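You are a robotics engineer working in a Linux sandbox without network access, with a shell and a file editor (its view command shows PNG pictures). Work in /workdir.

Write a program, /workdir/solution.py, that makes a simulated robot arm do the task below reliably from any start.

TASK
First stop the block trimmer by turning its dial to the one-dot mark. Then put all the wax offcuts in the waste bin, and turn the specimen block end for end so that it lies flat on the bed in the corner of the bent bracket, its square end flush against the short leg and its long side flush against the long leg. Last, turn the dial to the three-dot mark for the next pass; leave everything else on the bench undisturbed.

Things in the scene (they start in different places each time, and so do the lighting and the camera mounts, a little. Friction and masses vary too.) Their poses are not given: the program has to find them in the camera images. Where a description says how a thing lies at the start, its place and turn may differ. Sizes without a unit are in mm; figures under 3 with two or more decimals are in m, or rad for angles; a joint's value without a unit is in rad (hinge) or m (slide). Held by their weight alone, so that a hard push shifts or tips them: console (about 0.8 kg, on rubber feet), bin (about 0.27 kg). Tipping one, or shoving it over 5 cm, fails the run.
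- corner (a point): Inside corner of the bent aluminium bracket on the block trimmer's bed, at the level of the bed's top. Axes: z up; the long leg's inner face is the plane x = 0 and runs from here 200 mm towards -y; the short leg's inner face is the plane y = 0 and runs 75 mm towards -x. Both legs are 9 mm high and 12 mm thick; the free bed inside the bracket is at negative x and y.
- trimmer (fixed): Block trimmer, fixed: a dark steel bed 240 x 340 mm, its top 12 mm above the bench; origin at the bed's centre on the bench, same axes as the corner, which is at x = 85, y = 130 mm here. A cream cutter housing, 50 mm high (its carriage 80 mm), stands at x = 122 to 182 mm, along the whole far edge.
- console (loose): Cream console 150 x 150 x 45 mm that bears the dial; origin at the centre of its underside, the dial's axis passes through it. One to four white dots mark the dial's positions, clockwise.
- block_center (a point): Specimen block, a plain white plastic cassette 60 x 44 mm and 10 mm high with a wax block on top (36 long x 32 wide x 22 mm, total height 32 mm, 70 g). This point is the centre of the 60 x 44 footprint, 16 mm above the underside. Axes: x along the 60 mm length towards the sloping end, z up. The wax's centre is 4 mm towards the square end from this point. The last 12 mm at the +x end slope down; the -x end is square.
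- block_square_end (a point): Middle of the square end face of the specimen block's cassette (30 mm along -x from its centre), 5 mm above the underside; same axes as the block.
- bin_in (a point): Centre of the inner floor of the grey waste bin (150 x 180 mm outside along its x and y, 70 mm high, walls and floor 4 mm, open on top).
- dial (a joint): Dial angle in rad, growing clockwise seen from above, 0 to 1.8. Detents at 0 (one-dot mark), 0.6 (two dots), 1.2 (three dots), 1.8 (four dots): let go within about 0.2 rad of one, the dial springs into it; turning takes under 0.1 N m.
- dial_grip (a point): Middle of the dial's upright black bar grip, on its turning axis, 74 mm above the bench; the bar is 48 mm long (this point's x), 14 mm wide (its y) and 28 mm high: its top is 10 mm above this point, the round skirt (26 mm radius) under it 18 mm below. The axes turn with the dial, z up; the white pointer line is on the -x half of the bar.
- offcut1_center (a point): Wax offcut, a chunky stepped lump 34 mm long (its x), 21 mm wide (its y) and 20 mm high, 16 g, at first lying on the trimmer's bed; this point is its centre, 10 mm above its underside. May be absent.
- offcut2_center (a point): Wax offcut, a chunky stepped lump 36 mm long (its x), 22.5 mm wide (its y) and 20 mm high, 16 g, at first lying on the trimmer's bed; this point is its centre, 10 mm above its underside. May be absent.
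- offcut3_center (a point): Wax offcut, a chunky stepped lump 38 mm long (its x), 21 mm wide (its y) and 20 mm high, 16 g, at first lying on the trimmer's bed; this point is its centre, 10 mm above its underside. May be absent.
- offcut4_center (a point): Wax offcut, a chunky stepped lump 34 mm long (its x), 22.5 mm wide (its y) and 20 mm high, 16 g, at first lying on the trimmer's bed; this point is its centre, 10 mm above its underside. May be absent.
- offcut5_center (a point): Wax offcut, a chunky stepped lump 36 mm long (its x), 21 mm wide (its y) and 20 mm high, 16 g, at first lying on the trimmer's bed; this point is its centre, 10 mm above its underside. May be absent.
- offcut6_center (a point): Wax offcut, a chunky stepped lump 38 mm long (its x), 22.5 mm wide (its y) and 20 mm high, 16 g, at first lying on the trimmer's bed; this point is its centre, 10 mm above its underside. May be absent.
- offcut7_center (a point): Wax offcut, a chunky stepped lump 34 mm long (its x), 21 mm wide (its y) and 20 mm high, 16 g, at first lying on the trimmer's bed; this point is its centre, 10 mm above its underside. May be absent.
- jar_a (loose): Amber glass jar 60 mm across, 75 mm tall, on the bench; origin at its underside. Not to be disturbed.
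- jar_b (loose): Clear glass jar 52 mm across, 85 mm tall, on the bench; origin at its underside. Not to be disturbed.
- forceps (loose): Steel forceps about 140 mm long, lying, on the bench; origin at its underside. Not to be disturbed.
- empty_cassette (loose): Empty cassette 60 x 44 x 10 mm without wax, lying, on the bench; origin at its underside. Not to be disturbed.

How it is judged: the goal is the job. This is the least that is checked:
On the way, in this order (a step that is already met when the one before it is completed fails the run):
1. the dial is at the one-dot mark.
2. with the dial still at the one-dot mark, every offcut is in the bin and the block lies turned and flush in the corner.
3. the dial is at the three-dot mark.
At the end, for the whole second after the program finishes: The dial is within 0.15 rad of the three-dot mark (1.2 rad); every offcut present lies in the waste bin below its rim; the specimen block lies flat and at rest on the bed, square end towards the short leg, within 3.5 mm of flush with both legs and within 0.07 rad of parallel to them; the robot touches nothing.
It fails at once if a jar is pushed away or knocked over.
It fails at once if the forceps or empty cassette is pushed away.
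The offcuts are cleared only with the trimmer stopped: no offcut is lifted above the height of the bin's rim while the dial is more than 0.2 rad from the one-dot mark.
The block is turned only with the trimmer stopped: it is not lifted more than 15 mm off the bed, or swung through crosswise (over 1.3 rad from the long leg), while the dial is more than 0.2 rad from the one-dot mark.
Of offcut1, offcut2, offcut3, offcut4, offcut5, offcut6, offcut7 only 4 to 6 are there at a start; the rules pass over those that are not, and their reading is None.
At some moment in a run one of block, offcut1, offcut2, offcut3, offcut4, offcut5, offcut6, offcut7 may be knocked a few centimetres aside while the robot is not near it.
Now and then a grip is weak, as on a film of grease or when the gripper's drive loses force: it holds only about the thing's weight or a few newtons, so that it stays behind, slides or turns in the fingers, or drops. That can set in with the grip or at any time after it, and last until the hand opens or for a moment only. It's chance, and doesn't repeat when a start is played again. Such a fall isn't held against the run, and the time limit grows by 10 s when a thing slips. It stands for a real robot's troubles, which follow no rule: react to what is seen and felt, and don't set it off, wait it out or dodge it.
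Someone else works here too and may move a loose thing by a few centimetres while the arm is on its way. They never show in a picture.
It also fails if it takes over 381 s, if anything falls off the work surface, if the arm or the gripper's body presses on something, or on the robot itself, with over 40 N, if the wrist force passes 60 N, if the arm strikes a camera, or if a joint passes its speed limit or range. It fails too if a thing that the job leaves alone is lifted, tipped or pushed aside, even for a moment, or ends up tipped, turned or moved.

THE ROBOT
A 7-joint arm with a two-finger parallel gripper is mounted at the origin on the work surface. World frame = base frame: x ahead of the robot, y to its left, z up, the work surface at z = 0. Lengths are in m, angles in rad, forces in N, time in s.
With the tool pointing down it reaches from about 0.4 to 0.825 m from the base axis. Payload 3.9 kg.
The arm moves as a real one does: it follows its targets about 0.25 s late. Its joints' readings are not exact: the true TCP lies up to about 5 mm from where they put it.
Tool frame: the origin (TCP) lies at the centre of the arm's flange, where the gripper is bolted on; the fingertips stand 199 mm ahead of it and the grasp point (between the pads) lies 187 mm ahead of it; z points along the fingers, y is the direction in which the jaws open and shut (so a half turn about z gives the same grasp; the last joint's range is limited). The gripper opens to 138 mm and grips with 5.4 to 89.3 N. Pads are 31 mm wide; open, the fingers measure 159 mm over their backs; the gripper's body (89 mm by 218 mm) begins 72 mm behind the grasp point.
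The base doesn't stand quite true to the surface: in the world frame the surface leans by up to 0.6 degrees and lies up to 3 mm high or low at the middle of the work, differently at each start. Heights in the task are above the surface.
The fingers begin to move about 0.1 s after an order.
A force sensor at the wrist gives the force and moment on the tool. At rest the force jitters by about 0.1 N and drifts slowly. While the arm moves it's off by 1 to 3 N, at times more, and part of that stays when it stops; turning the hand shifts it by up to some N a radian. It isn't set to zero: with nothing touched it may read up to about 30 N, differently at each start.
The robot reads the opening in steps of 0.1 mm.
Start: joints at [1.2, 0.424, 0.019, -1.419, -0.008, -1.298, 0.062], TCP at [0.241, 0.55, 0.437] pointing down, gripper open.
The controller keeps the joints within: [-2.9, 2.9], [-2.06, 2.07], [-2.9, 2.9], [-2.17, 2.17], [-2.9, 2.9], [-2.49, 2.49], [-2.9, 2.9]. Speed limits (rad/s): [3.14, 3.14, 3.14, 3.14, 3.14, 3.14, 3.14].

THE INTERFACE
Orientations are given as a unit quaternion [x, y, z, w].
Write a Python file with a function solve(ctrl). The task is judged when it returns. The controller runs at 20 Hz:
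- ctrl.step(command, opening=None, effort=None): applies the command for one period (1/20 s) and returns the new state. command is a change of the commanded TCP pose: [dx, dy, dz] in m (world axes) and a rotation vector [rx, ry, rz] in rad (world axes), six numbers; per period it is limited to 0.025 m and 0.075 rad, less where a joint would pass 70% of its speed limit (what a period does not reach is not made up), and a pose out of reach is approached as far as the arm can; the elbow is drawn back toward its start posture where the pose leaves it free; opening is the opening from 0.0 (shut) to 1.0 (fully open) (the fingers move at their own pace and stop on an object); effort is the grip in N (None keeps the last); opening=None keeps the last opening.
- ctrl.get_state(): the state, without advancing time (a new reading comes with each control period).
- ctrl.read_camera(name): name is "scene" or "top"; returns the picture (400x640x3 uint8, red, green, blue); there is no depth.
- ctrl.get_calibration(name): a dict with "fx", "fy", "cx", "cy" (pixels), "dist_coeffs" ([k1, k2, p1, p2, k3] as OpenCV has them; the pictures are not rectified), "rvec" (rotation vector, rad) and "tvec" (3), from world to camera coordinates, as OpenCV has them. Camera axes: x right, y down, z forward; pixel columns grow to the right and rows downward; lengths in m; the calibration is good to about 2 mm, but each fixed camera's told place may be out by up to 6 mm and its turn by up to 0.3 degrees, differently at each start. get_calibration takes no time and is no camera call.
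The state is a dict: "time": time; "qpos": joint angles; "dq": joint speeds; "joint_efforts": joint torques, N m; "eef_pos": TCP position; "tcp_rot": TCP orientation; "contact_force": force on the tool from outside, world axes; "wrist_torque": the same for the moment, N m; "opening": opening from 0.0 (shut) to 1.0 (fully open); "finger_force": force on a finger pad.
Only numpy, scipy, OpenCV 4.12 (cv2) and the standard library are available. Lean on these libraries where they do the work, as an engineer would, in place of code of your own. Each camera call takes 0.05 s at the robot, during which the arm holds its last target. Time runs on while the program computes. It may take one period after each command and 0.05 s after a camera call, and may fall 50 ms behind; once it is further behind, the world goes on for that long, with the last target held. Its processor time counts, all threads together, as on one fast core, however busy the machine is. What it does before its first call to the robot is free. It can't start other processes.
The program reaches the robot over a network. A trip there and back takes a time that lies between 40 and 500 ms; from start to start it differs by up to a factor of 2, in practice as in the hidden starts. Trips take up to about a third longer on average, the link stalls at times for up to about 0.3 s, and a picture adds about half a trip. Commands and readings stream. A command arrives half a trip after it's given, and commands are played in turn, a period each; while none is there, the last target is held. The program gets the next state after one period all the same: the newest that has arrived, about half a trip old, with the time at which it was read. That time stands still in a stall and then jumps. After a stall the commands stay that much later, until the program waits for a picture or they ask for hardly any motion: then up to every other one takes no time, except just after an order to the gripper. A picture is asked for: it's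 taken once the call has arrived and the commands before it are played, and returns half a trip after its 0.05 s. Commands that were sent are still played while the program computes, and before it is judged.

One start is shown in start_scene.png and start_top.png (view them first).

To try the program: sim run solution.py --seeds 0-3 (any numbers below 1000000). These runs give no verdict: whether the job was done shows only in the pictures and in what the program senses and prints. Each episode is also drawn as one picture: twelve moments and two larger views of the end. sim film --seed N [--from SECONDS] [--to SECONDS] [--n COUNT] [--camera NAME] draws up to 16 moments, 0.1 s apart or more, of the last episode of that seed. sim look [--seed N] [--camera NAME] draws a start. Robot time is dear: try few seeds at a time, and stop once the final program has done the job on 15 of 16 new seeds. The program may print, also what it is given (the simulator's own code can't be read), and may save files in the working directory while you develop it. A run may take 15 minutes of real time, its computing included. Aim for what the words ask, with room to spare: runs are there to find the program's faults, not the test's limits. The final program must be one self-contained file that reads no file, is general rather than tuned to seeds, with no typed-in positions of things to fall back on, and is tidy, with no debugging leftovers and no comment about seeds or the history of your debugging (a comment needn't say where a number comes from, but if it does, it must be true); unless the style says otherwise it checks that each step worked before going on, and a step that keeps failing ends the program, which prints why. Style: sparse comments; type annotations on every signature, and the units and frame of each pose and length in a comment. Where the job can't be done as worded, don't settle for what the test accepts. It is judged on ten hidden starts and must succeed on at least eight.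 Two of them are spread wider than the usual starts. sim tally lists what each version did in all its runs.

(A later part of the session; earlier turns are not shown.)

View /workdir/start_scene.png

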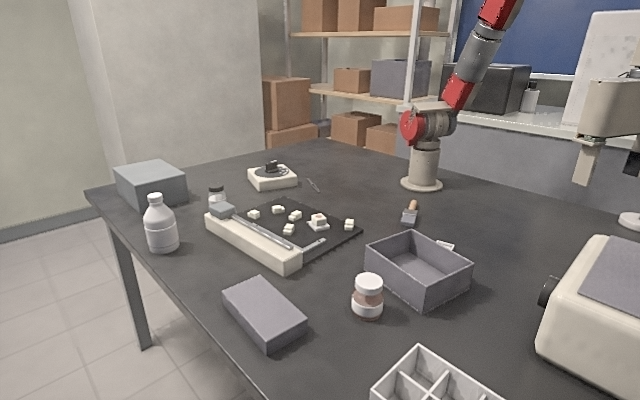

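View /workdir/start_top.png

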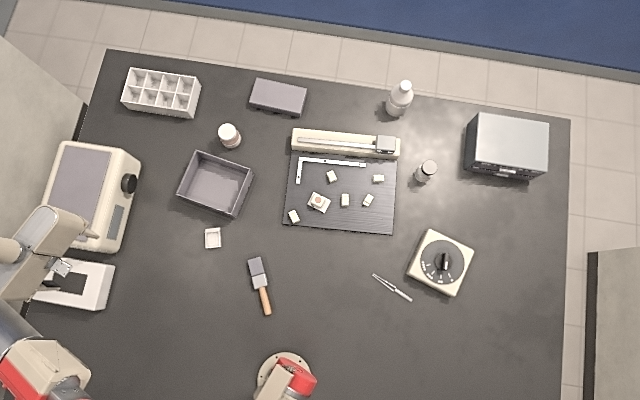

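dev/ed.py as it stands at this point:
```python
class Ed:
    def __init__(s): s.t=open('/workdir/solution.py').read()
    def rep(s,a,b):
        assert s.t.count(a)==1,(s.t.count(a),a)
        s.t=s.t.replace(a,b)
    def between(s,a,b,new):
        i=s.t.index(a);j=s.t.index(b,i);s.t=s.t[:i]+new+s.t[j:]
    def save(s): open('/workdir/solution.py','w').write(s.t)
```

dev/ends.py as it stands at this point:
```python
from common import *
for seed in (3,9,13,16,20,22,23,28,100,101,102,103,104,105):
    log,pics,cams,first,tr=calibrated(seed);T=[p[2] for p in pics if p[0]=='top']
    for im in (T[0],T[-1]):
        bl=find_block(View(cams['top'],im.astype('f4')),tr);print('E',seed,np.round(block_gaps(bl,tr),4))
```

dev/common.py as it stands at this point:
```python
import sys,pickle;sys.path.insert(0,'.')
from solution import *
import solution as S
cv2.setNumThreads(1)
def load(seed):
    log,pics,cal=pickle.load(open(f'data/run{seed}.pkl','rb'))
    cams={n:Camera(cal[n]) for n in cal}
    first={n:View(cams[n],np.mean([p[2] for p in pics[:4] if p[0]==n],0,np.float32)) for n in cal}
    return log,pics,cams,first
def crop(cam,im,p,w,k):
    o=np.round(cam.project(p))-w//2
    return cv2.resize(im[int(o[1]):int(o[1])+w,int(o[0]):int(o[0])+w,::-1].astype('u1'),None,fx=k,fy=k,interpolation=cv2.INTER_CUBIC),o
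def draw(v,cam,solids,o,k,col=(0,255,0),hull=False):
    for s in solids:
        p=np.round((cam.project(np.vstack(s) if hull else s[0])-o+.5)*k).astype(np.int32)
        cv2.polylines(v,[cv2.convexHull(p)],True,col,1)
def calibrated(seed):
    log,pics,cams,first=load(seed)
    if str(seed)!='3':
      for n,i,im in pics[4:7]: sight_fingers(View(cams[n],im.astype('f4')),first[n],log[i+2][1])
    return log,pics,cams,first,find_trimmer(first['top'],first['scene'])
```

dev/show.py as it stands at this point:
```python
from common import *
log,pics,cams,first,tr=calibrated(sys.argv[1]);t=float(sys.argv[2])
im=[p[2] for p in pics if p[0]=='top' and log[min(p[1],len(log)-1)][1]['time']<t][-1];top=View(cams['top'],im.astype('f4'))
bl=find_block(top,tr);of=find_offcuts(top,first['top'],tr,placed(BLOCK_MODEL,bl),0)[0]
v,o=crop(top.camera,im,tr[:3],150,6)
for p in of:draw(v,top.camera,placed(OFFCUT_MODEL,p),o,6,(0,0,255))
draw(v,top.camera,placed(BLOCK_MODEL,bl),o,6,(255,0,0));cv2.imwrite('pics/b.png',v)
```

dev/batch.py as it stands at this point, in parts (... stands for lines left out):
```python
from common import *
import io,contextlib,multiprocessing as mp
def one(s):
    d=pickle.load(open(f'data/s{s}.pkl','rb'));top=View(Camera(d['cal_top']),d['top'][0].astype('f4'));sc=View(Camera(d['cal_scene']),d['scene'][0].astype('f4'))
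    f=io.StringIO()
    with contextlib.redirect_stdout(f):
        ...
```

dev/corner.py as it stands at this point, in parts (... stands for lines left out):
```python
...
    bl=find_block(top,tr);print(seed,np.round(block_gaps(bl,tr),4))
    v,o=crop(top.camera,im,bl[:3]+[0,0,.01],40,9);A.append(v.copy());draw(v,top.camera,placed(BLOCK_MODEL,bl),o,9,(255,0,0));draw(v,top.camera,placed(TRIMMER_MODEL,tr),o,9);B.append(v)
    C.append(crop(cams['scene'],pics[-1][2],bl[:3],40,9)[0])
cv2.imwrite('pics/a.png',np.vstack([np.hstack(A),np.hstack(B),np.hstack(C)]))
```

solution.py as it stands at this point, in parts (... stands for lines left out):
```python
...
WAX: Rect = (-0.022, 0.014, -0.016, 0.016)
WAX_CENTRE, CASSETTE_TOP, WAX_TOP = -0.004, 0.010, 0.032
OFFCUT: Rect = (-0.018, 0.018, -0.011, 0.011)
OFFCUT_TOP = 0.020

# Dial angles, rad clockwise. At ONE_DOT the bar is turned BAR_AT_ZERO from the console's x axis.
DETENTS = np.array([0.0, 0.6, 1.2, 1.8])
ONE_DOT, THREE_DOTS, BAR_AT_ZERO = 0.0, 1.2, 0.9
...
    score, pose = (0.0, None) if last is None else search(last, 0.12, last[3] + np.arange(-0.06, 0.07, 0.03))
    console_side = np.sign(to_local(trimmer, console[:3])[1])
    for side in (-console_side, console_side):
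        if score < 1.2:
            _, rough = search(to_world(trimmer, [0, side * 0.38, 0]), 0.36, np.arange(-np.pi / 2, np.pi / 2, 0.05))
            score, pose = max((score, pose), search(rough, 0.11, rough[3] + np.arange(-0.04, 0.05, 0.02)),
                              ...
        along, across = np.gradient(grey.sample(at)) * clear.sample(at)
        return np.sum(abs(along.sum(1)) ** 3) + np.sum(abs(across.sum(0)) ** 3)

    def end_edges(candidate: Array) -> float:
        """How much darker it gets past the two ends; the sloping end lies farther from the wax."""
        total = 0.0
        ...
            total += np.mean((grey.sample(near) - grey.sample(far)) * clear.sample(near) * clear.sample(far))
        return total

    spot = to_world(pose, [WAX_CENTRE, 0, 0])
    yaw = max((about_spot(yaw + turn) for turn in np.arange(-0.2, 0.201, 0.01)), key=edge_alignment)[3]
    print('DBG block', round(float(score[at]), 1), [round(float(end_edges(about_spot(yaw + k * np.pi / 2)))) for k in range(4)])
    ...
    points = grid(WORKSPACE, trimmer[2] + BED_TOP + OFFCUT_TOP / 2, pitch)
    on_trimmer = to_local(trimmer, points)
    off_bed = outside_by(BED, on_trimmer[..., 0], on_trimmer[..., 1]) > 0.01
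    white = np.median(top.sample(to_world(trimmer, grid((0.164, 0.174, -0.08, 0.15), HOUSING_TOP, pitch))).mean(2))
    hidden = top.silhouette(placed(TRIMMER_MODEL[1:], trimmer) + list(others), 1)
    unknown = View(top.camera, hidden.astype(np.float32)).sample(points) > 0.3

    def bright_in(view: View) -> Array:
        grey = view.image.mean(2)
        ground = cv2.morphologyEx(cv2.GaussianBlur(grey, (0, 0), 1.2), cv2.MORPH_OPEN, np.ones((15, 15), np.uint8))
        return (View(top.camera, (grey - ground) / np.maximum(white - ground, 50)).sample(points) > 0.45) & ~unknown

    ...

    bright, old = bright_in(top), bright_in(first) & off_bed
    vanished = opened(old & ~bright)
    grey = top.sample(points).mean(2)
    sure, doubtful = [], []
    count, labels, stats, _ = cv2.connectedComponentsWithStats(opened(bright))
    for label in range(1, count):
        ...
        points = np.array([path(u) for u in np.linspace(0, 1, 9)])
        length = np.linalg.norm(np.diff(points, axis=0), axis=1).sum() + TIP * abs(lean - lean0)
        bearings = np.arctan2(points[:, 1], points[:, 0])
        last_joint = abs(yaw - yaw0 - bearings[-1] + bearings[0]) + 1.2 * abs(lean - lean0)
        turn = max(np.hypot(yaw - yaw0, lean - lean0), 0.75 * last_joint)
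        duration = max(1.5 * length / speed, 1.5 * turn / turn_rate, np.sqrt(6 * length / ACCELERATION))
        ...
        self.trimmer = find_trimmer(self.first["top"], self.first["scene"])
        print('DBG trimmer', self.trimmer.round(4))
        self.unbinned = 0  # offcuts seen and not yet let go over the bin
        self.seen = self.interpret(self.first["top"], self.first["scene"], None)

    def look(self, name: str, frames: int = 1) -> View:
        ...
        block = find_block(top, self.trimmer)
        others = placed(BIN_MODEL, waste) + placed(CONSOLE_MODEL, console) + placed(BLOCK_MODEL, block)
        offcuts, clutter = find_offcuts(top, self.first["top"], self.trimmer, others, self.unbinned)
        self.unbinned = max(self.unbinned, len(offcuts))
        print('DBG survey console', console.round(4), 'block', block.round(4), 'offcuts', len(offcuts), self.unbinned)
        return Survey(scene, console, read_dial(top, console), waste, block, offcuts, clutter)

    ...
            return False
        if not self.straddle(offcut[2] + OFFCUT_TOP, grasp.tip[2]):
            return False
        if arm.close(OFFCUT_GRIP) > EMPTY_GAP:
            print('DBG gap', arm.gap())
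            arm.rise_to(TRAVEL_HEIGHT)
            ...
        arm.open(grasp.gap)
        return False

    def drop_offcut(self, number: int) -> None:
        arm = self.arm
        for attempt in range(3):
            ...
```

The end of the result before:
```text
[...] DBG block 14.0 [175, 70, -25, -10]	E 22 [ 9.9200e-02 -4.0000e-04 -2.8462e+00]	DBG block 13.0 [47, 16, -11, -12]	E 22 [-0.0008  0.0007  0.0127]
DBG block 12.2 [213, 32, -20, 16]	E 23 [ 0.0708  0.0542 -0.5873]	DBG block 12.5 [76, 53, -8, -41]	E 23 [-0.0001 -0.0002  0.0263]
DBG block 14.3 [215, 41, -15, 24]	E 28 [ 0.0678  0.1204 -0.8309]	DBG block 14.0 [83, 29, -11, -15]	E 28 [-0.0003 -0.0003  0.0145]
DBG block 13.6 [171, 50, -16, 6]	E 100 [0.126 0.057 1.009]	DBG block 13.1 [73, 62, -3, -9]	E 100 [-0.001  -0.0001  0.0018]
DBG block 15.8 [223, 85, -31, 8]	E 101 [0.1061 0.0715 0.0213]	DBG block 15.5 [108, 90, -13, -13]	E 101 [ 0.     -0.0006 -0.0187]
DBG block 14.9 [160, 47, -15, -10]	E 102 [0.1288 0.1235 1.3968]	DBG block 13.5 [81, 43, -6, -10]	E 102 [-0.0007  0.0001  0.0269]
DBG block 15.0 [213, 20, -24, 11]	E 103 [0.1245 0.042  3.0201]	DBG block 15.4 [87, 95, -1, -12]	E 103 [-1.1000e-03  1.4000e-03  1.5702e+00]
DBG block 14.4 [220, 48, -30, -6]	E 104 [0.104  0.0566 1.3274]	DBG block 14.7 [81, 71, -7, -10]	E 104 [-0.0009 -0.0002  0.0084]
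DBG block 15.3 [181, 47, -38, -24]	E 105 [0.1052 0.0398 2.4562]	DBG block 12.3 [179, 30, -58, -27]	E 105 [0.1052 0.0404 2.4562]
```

```bash
cd /workdir; python3 - <<'E'
import sys;sys.path.insert(0,'dev')
from ed import Ed
e=Ed()
e.between("    def end_edges","    spot = to_world(pose, [WAX_CENTRE",'''    def outline_contrast(candidate: Array) -> float:
        """How much darker it gets across the outline; the sloping end lies farther from the wax."""
        corners = outline(CASSETTE, 0.005)
        sides = np.linspace(corners, np.roll(corners, 1, 0), 30)[3:-3]
        outwards = np.array([[-1, 0, 0], [0, -1, 0], [1, 0, 0], [0, 1, 0]])
        inner, outer = (to_world(candidate, sides + step * outwards) for step in (-0.003, 0.003))
        return np.sum(np.mean((grey.sample(inner) - grey.sample(outer)) * clear.sample(inner) * clear.sample(outer), 0))

''')
e.t=e.t.replace("end_edges","outline_contrast")
e.rep("1.2 * abs(lean - lean0)","2 * abs(lean - lean0)")
e.save()
E
python3 dev/ends.py | grep -E "^E|block" | paste - - - - | cut -f1,3,4
cat > dev/g.py <<'E'
from common import *
o=[]
for s in (41,47,36,75):
    d=pickle.load(open(f'data/s{s}.pkl','rb'));top=View(Camera(d['cal_top']),d['top'][0].astype('f4'));sc=View(Camera(d['cal_scene']),d['scene'][0].astype('f4'))
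    print(s);tr=find_trimmer(top,sc);bl=find_block(top,tr);of=find_offcuts(top,top,tr,placed(BLOCK_MODEL,bl),0)[0]
    v,c=crop(top.camera,d['top'][0],tr[:3]+[.02,0,0],140,5)
    for p in of:draw(v,top.camera,placed(OFFCUT_MODEL,p),c,5,(0,0,255))
    draw(v,top.camera,placed(BLOCK_MODEL[:1],bl),c,5,(255,0,0));o.append(v)
cv2.imwrite('pics/a.png',np.vstack([np.hstack(o[:2]),np.hstack(o[2:])]))
E
python3 dev/g.py
```

View /workdir/pics/a.png

View /workdir/pics/p1.png

View /workdir/pics/p2.png

```text
DBG block 13.6 [422, 101, 158, 3]	DBG block 13.0 [95, -18, 12, -24]	E 3 [ 0.0003  0.001  -0.0181]
DBG block 14.1 [422, 62, 206, 29]	DBG block 14.5 [200, 81, 84, -17]	E 9 [-0.001   0.0002  0.0145]
DBG block 11.8 [334, 67, 148, -2]	DBG block 12.2 [154, 45, 77, -17]	E 13 [-0.0007  0.0007  0.0193]
DBG block 12.3 [496, 10, 210, 16]	DBG block 13.0 [197, 49, 68, -25]	E 16 [-0.0003 -0.0004 -0.0048]
DBG block 14.7 [453, 105, 176, 58]	DBG block 14.8 [167, 77, 50, -22]	E 20 [-0.0005 -0.0001 -0.0235]
DBG block 14.0 [330, 78, 116, 4]	DBG block 13.0 [106, -22, 30, -53]	E 22 [-0.0008  0.0007  0.0127]
DBG block 12.2 [423, 32, 169, 12]	DBG block 12.5 [183, 43, 73, -56]	E 23 [-0.0001 -0.0002  0.0263]
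DBG block 14.3 [436, 56, 186, 33]	DBG block 14.0 [160, 11, 41, -38]	E 28 [-0.0003 -0.0003  0.0145]
DBG block 13.6 [352, 50, 160, 5]	DBG block 13.1 [168, 58, 70, -15]	E 100 [-0.001  -0.0001  0.0018]
DBG block 15.8 [482, 118, 202, 38]	DBG block 15.5 [216, 84, 63, -27]	E 101 [ 0.     -0.0006 -0.0187]
DBG block 14.9 [332, 66, 138, 8]	DBG block 13.5 [156, 32, 50, -24]	E 102 [-0.0007  0.0001  0.0269]
DBG block 15.0 [444, 35, 179, 32]	DBG block 15.4 [174, 96, 65, -15]	E 103 [-0.0011  0.0014 -0.0006]
DBG block 14.4 [436, 31, 169, -14]	DBG block 14.7 [172, 59, 62, -27]	E 104 [-0.0009 -0.0002  0.0084]
DBG block 15.3 [340, 66, 100, -4]	DBG block 12.3 [352, 77, 87, 20]	E 105 [0.1052 0.0404 2.4562]
41
DBG block 11.4 [231, 8, 85, 10]
DBG cand 0.95 0.98 0.37
DBG cand 0.82 0.98 0.36
DBG cand 0.7 0.99 0.26
DBG cand 0.68 0.98 0.25
DBG cand 0.88 0.98 0.33
DBG cand 0.98 0.99 0.3
47
DBG block 12.9 [378, 31, 95, 23]
DBG cand 1.02 1.0 0.48
DBG cand 0.97 0.98 0.55
DBG cand 1.0 1.0 0.49
DBG cand 0.74 1.0 0.41
DBG cand 0.4 1.01 0.31
DBG cand 0.79 0.89 0.21
36
DBG block 13.6 [346, 46, 110, -18]
DBG cand 0.83 0.99 0.47
DBG cand 0.87 0.99 0.43
DBG cand 0.84 1.0 0.47
DBG cand 0.84 1.0 0.39
DBG cand 0.74 0.99 0.34
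75
DBG block 9.3 [306, 66, 114, -11]
DBG cand 0.91 0.99 0.47
DBG cand 0.76 0.99 0.44
DBG cand 0.83 0.99 0.4
DBG cand 0.9 0.99 0.35
DBG cand 1.08 0.99 0.4
DBG cand 0.82 1.0 0.35
```

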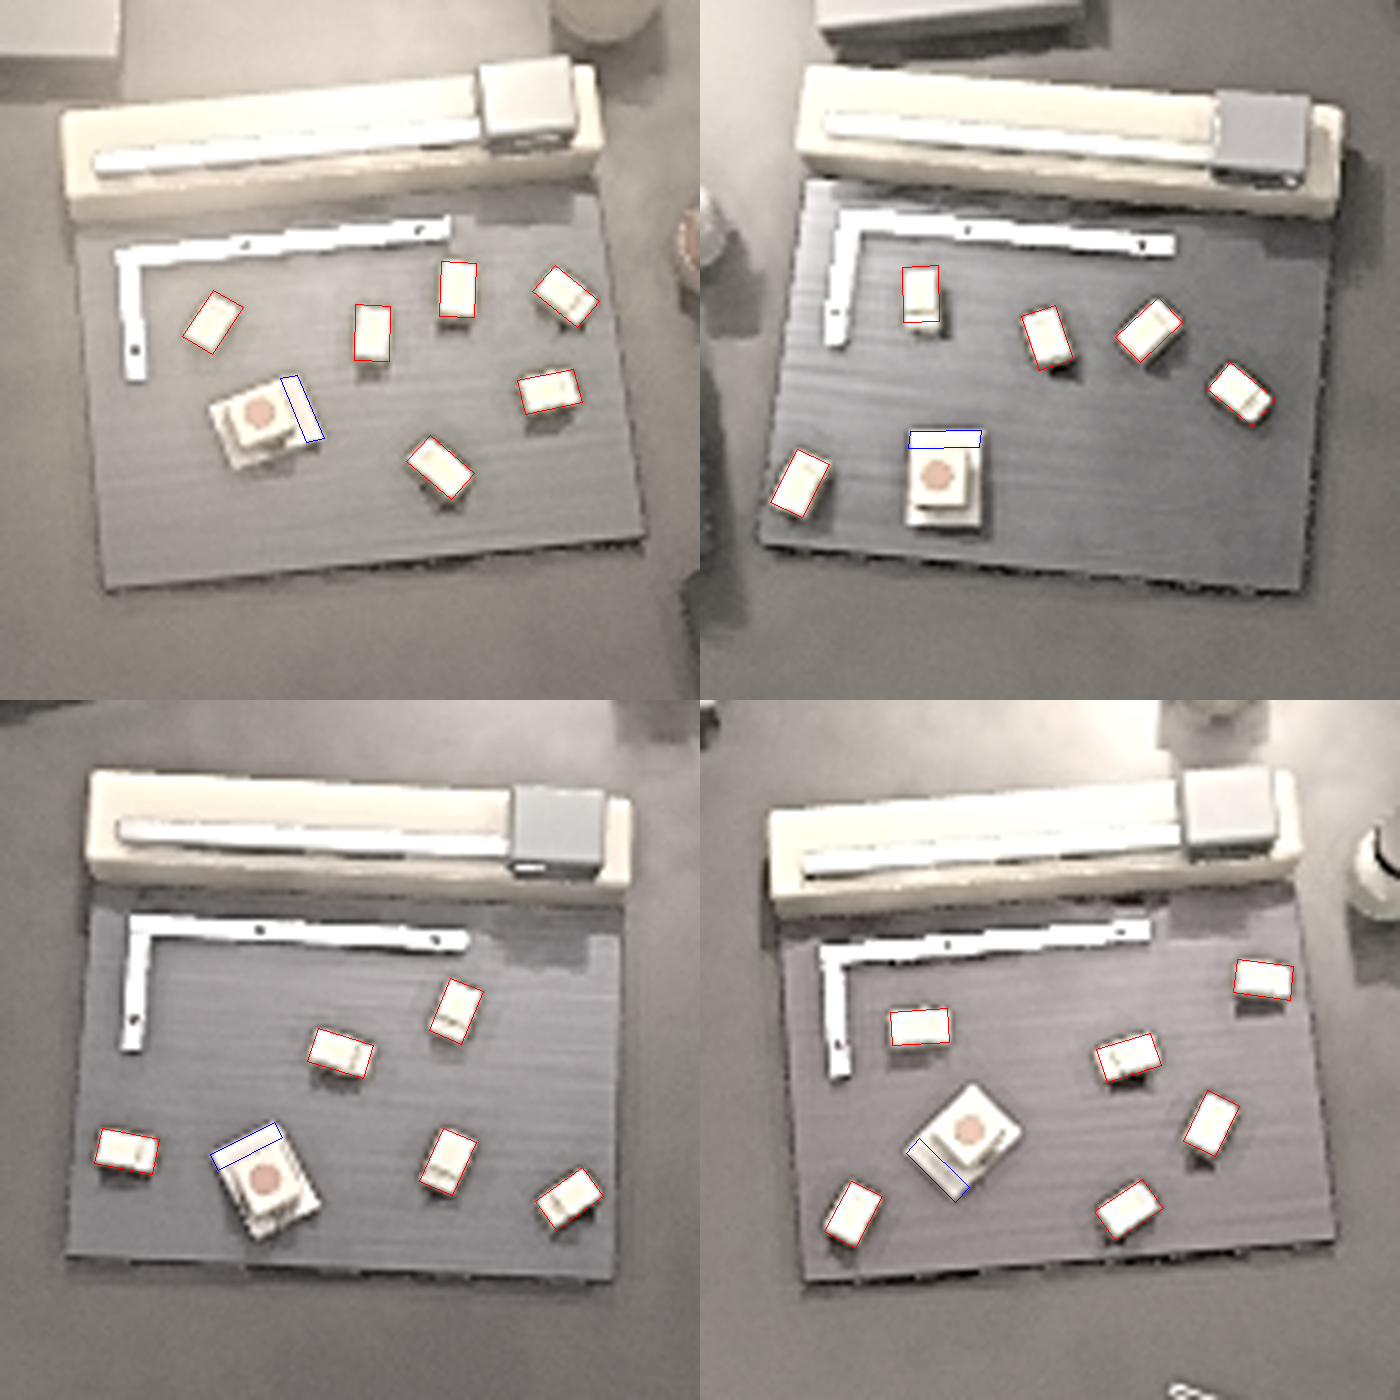

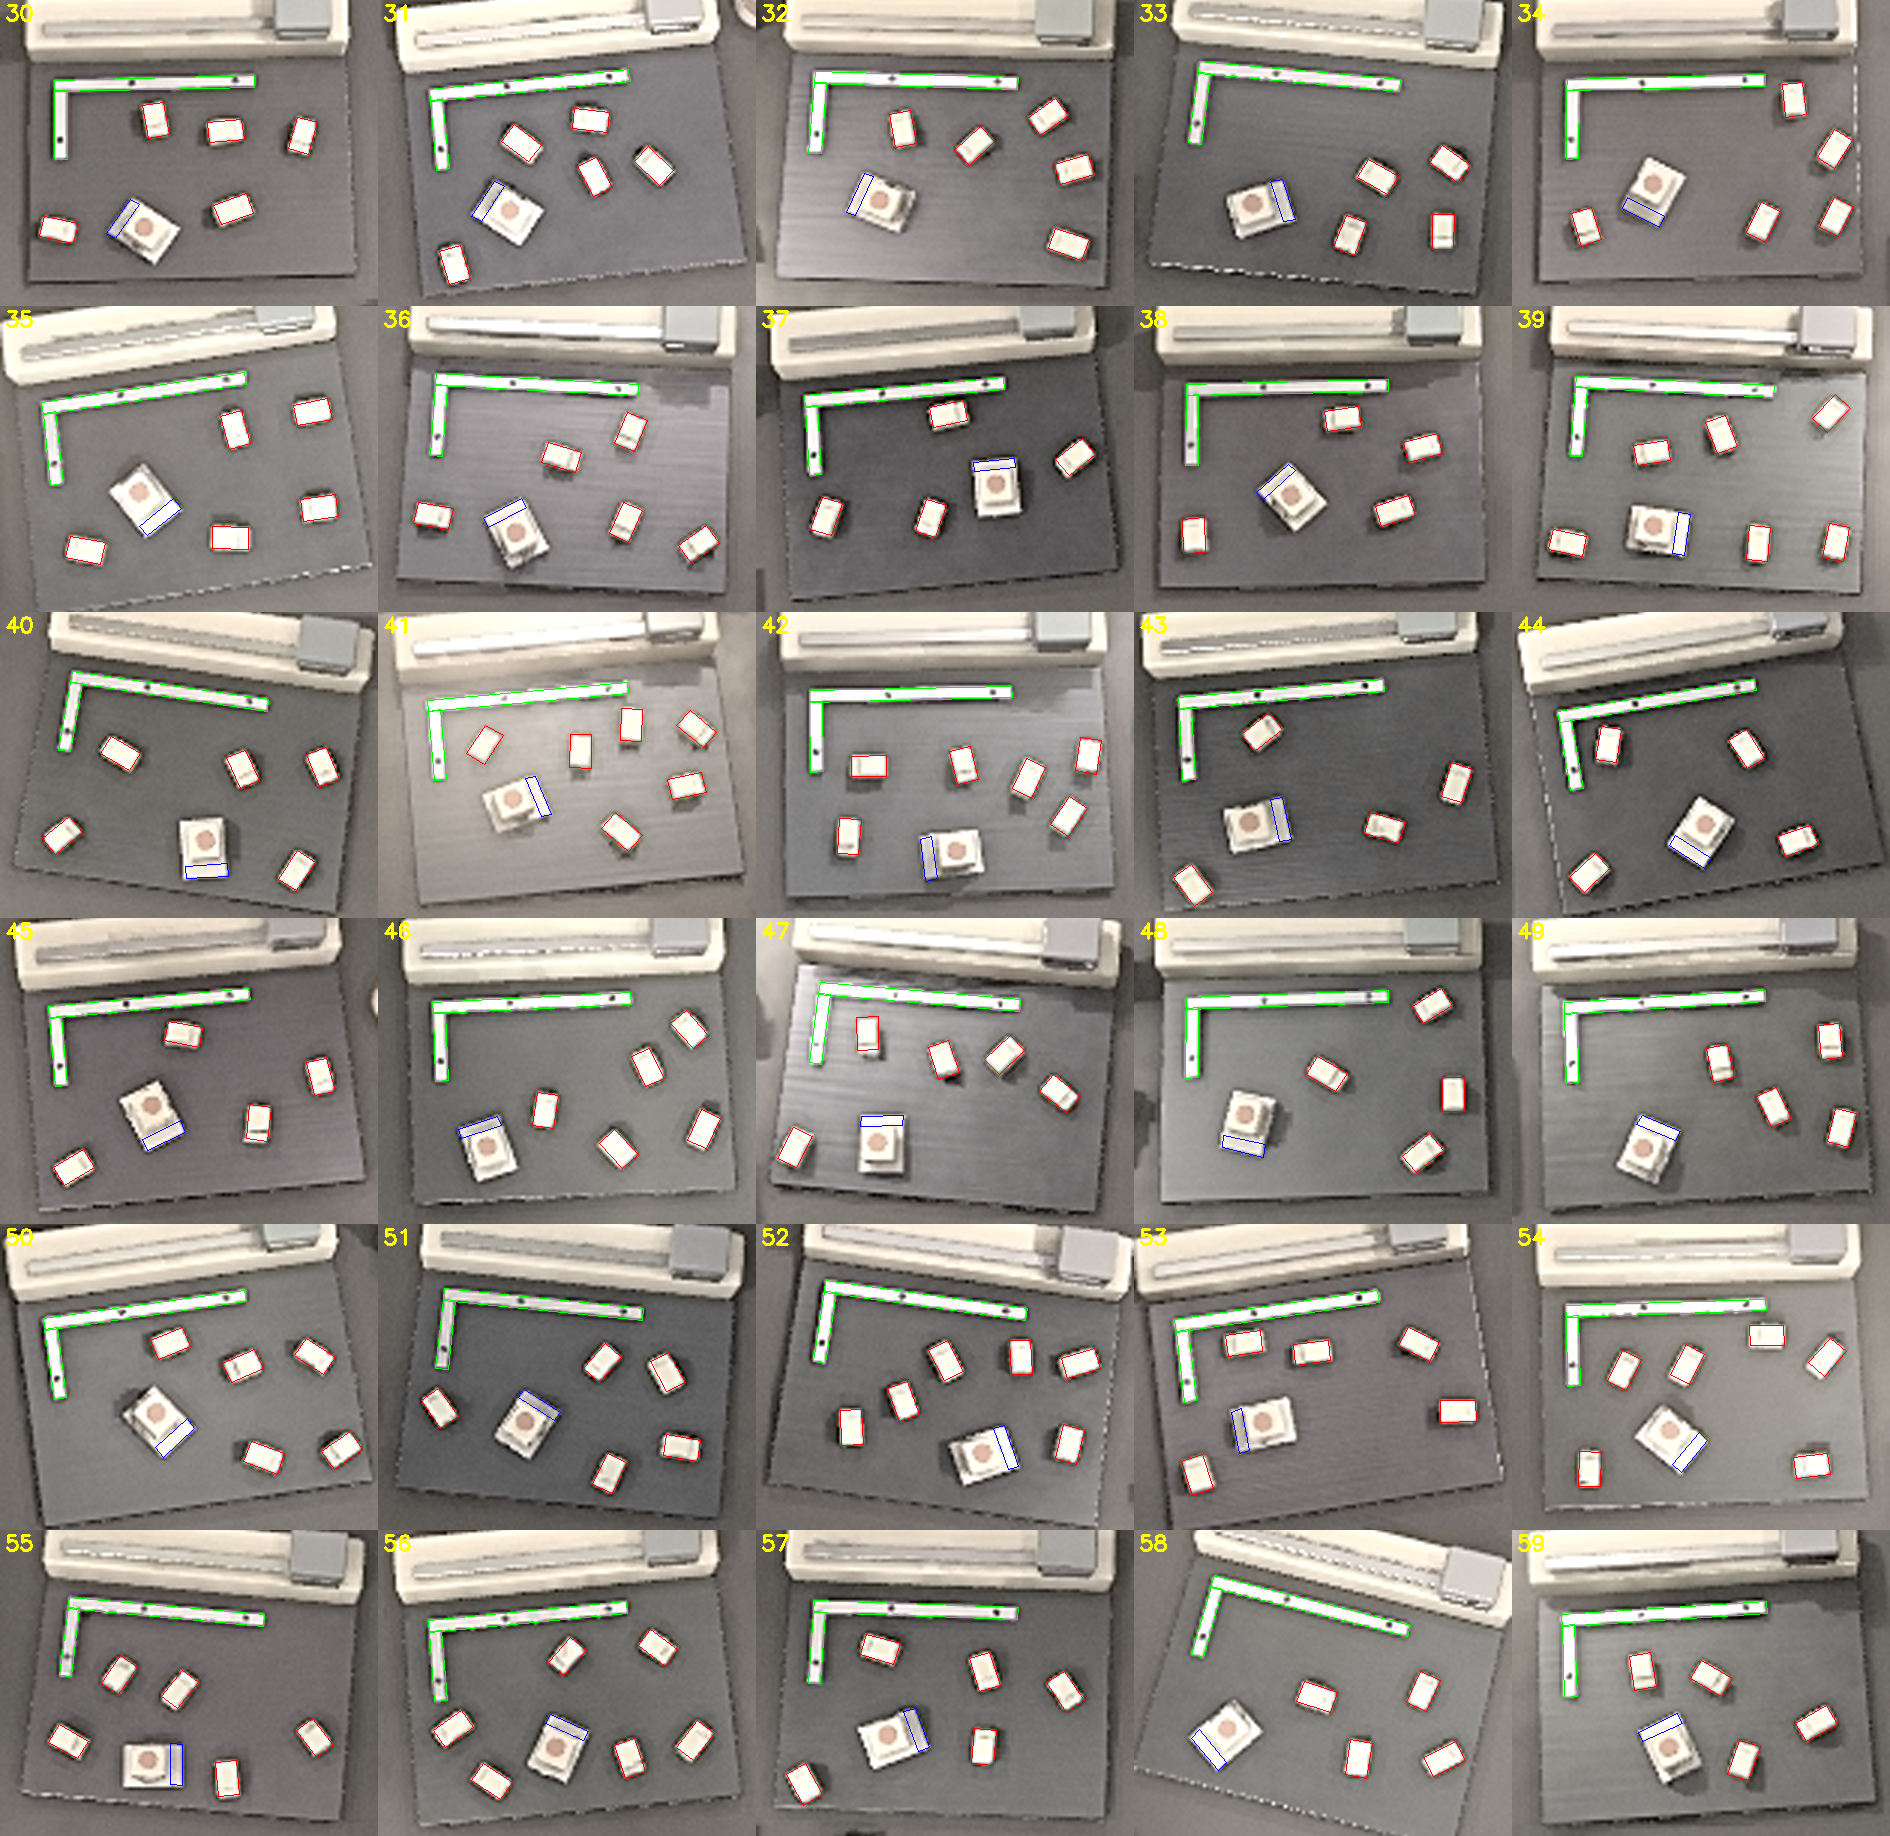

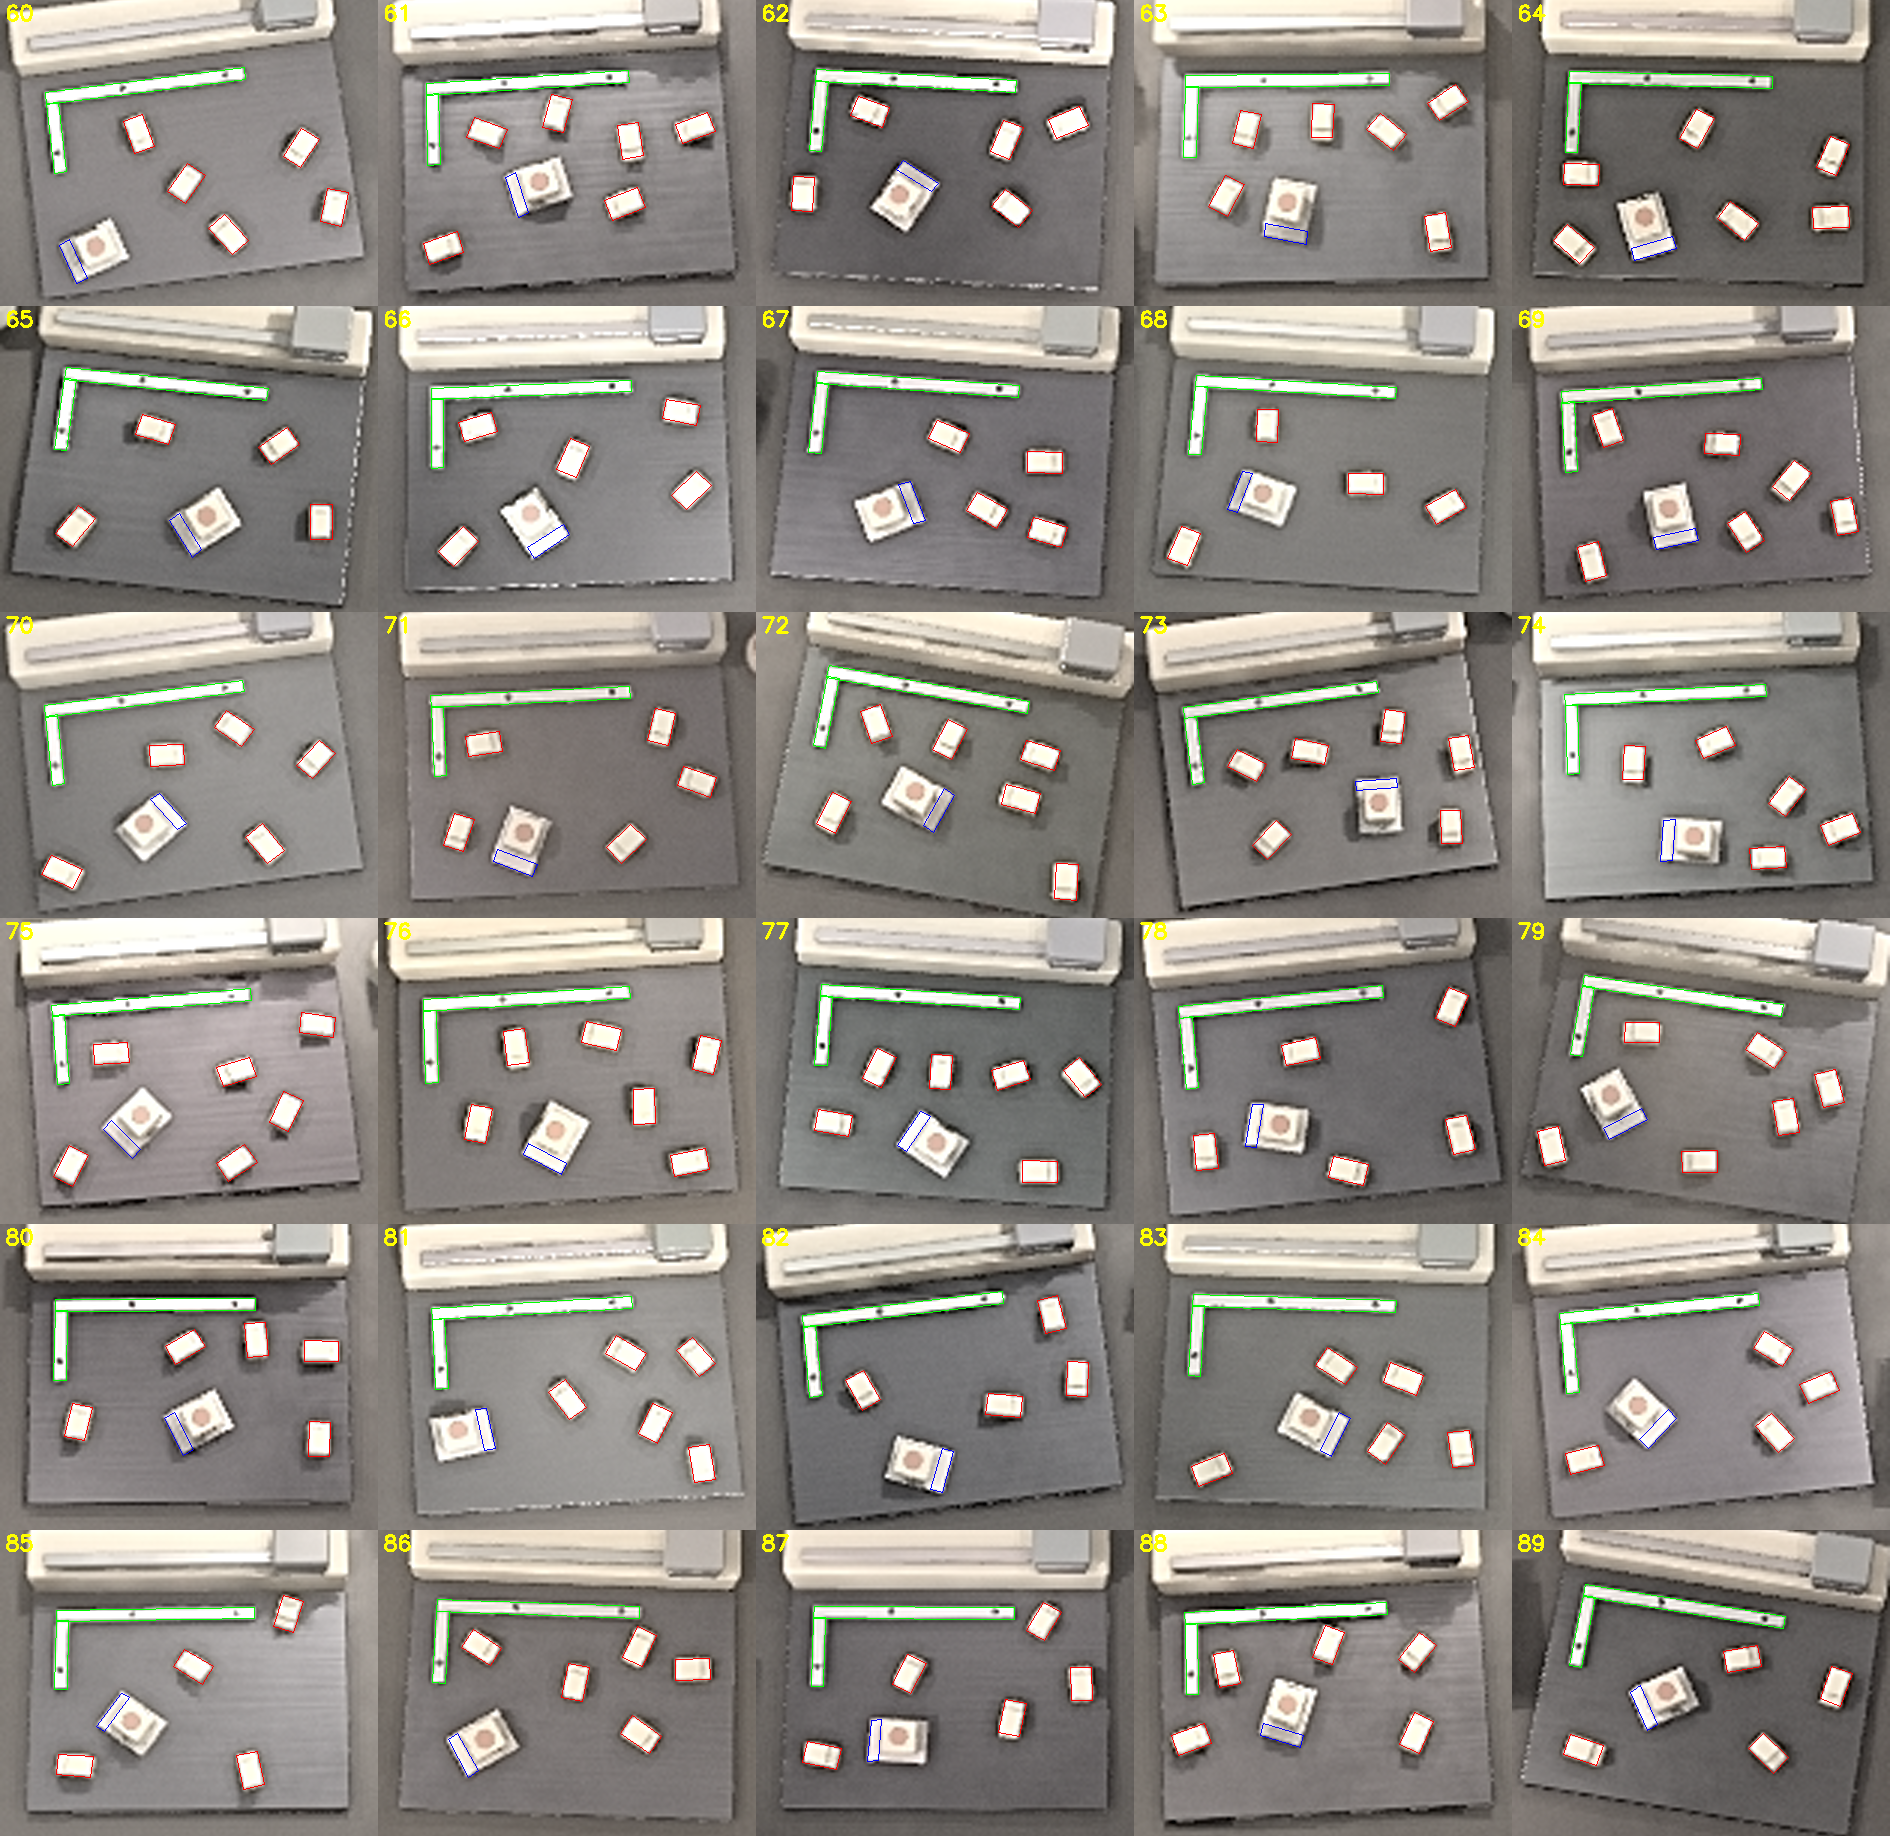

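```bash
cd /workdir; python3 - <<'E'
import sys;sys.path.insert(0,'dev')
from ed import Ed
e=Ed()
e.rep("    white = np.median(top.sample(to_world(trimmer, grid((0.164, 0.174, -0.08, 0.15), HOUSING_TOP, pitch))).mean(2))\n",
"    white = np.median(top.sample(to_world(trimmer, grid((0.164, 0.174, -0.08, 0.15), HOUSING_TOP, pitch))) @ WAX_GREY)\n")
e.rep("        grey = view.image.mean(2)\n        ground","        grey = view.image @ WAX_GREY\n        ground")
e.rep("    grey = top.sample(points).mean(2)\n    sure","    grey = top.sample(points) @ WAX_GREY\n    sure")
e.rep("OFFCUT_TOP = 0.020\n","OFFCUT_TOP = 0.020\nWAX_GREY = np.float32([0.0, 2.0, -1.0])  # colour weights that favour yellowish wax over glare on steel\n")
e.rep("if score < 1.2:","if score < 1.05:")
e.rep("        self.unbinned = max(self.unbinned, len(offcuts))\n","""        offcuts = [o for o in offcuts if sum(np.linalg.norm(o[:2] - p[:2]) < 0.012 for p in self.empty_spots) < 2]
        self.unbinned = max(self.unbinned, len(offcuts))
""")
e.rep("        self.seen = self.interpret(self.first","        self.empty_spots: list[Array] = []  # world, m: where the fingers shut on nothing; twice marks a reflection\n        self.seen = self.interpret(self.first")
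e.between("        if arm.close(OFFCUT_GRIP) > EMPTY_GAP:","    def drop_offcut",'''        if arm.close(OFFCUT_GRIP) < EMPTY_GAP:
            print("The fingers shut on nothing.")
            self.empty_spots.append(offcut)
            self.unbinned -= 1
        else:
            print('DBG gap', arm.gap())
            arm.rise_to(TRAVEL_HEIGHT)
            arm.wait(0.2)
            if arm.gap() > EMPTY_GAP:
                return True
            print("The offcut stayed behind.")
        arm.set_gap(grasp.gap)
        return False

''')
e.save()
E
export OMP_NUM_THREADS=1 OPENBLAS_NUM_THREADS=1; python3 dev/batch.py > data/b2; awk '{print $1":"substr($2,3)}' data/b2 | paste -s; sed 's/\[//' data/b2 | sort -k3 -n | head -8; python3 dev/g.py | grep -v block | paste -s; python3 dev/show.py 105 200 | grep cand
cat > dev/bn.py <<'E'
from common import *
o=[]
for s in (57,86,66,64,55,70):
    d=pickle.load(open(f'data/s{s}.pkl','rb'));top=View(Camera(d['cal_top']),d['top'][0].astype('f4'));sc=View(Camera(d['cal_scene']),d['scene'][0].astype('f4'))
    tr=find_trimmer(top,sc);co=find_console(top,tr[2]);bi=find_bin(top,tr,co,None)
    v,c=crop(top.camera,d['top'][0],bi[:3],120,4);draw(v,top.camera,placed(BIN_MODEL,bi),c,4);o.append(v)
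cv2.imwrite('pics/a.png',np.vstack([np.hstack(o[:3]),np.hstack(o[3:])]))
E
python3 dev/bn.py
```

View /workdir/pics/a.png

```text
0:6	1:6	2:6	3:5	4:4	5:6	6:6	7:5	8:5	9:4	10:4	11:6	12:4	13:4	14:5	15:6	16:4	17:4	18:5	19:6	20:6	21:5	22:6	23:4	24:6	25:4	26:6	27:4	28:4	29:4	30:5	31:5	32:5	33:4	34:5	35:5	36:5	37:4	38:4	39:6	40:5	41:6	42:6	43:4	44:4	45:4	46:5	47:5	48:4	49:4	50:5	51:5	52:6	53:5	54:6	55:5	56:6	57:5	58:4	59:4	60:5	61:6	62:5	63:6	64:6	65:4	66:5	67:4	68:4	69:6	70:5	71:5	72:6	73:6	74:5	75:6	76:6	77:6	78:5	79:6	80:5	81:5	82:4	83:5	84:4	85:4	86:5	87:5	88:5	89:4
47 n=5 1.17, 1.55] block 12.9 [378, 31, 95, 23] dial 1.19 125 bin 1.57  cy=0.06 z=5
41 n=6 1.53, 1.55] block 11.4 [231, 8, 85, 10] dial 1.82 142 bin 1.42  cy=0.02 z=6
39 n=6 1.64, 1.76] block 15.4 [426, 45, 165, 26] dial 1.18 136 bin 1.6 [ cy=0.11 z=-3
36 n=5 1.67, 1.79] block 13.6 [346, 46, 110, -18] dial 1.81 124 bin 1.28  cy=-0.11 z=3
63 n=6 1.68, 1.78] block 13.9 [300, 59, 131, 13] dial 1.82 118 bin 1.49  cy=0.22 z=-0
75 n=6 1.69, 1.73] block 9.3 [306, 66, 114, -11] dial 1.18 132 bin 1.49  cy=-0.34 z=2
85 n=4 1.7, 1.78] block 13.3 [368, 76, 150, 16] dial 0.56 120 bin 1.42  cy=0.26 z=-7
25 n=4 1.71, 1.89] block 14.9 [393, 96, 197, 33] dial 0.56 114 bin 1.53  cy=0.11 z=-4
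41	DBG cand 1.0 1.0 0.39	DBG cand 0.89 1.0 0.38	DBG cand 0.78 0.99 0.27	DBG cand 0.71 1.01 0.27	DBG cand 0.92 0.98 0.34	DBG cand 1.02 0.99 0.31	47	DBG cand 1.02 0.96 0.47	DBG cand 0.98 0.94 0.54	DBG cand 0.98 0.95 0.49	DBG cand 0.73 0.96 0.41	DBG cand 0.68 0.95 0.3	DBG cand 0.5 0.83 0.17	36	DBG cand 0.84 0.96 0.48	DBG cand 0.91 0.96 0.46	DBG cand 0.84 0.97 0.49	DBG cand 0.85 0.97 0.41	DBG cand 0.77 0.95 0.36	75	DBG cand 0.95 1.0 0.49	DBG cand 0.77 0.99 0.46	DBG cand 0.84 1.0 0.42	DBG cand 0.93 0.99 0.37	DBG cand 1.1 1.0 0.42	DBG cand 0.93 0.99 0.35
DBG cand 0.36 0.88 0.11
DBG cand 0.7 0.98 0.36
DBG cand 0.91 0.95 0.58
DBG cand 0.74 0.84 0.53
DBG bin 1.17 [ 0.441 -0.436  0.007 -0.001]
DBG bin 1.16 [ 0.389  0.306 -0.008 -0.121]
DBG bin 1.24 [ 0.476 -0.272 -0.002 -0.001]
DBG bin 1.26 [ 0.374 -0.331 -0.001  0.079]
DBG bin 1.27 [ 0.529 -0.333 -0.011  0.049]
DBG bin 1.26 [ 0.508  0.413 -0.004 -0.081]
```

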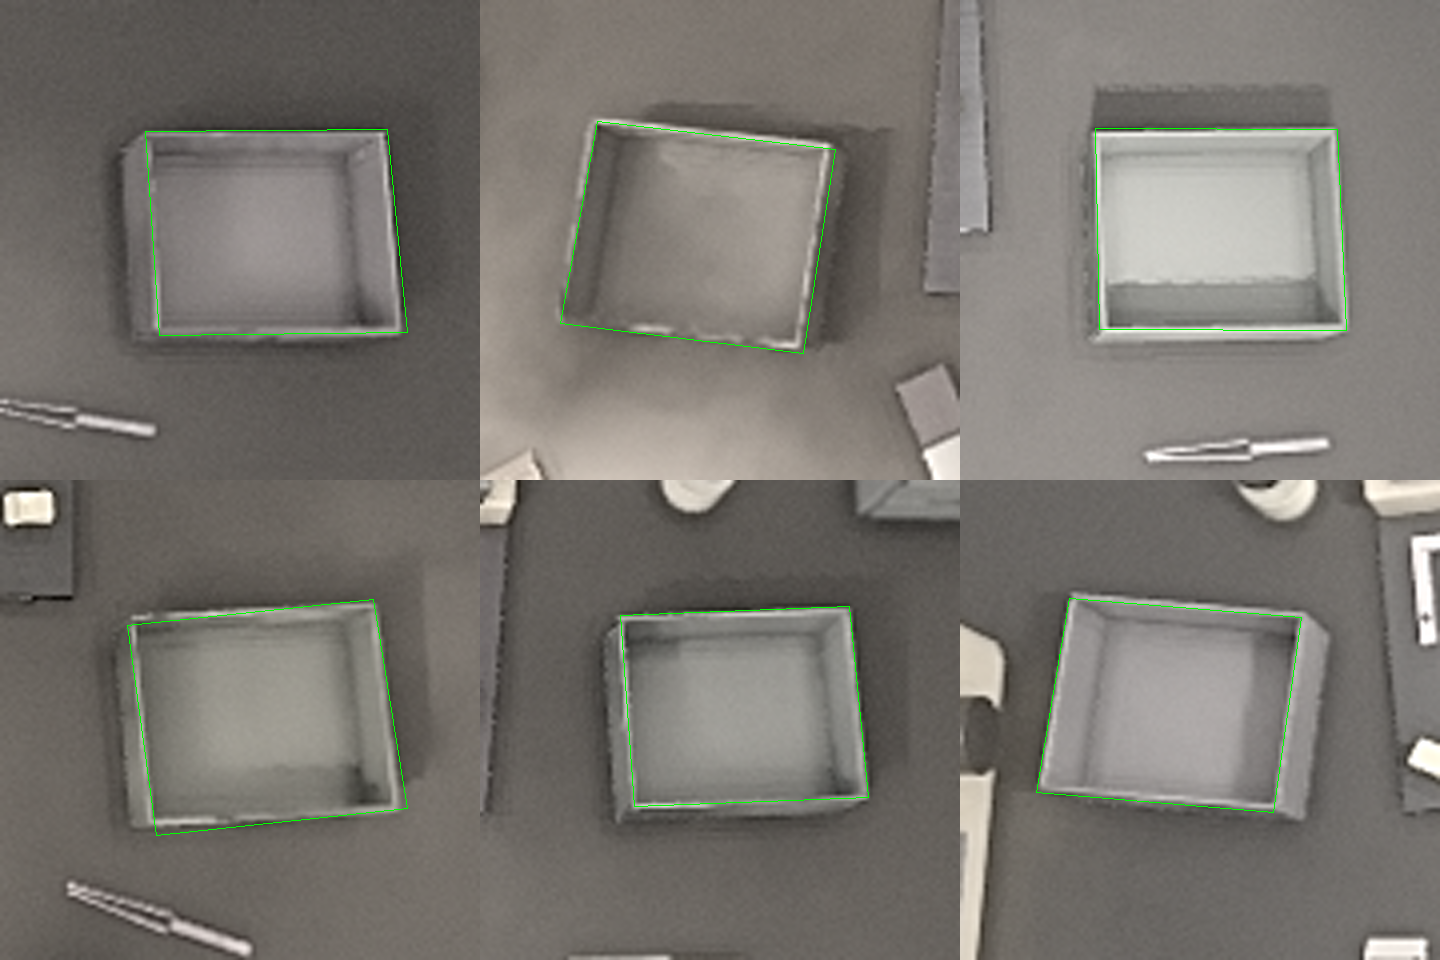

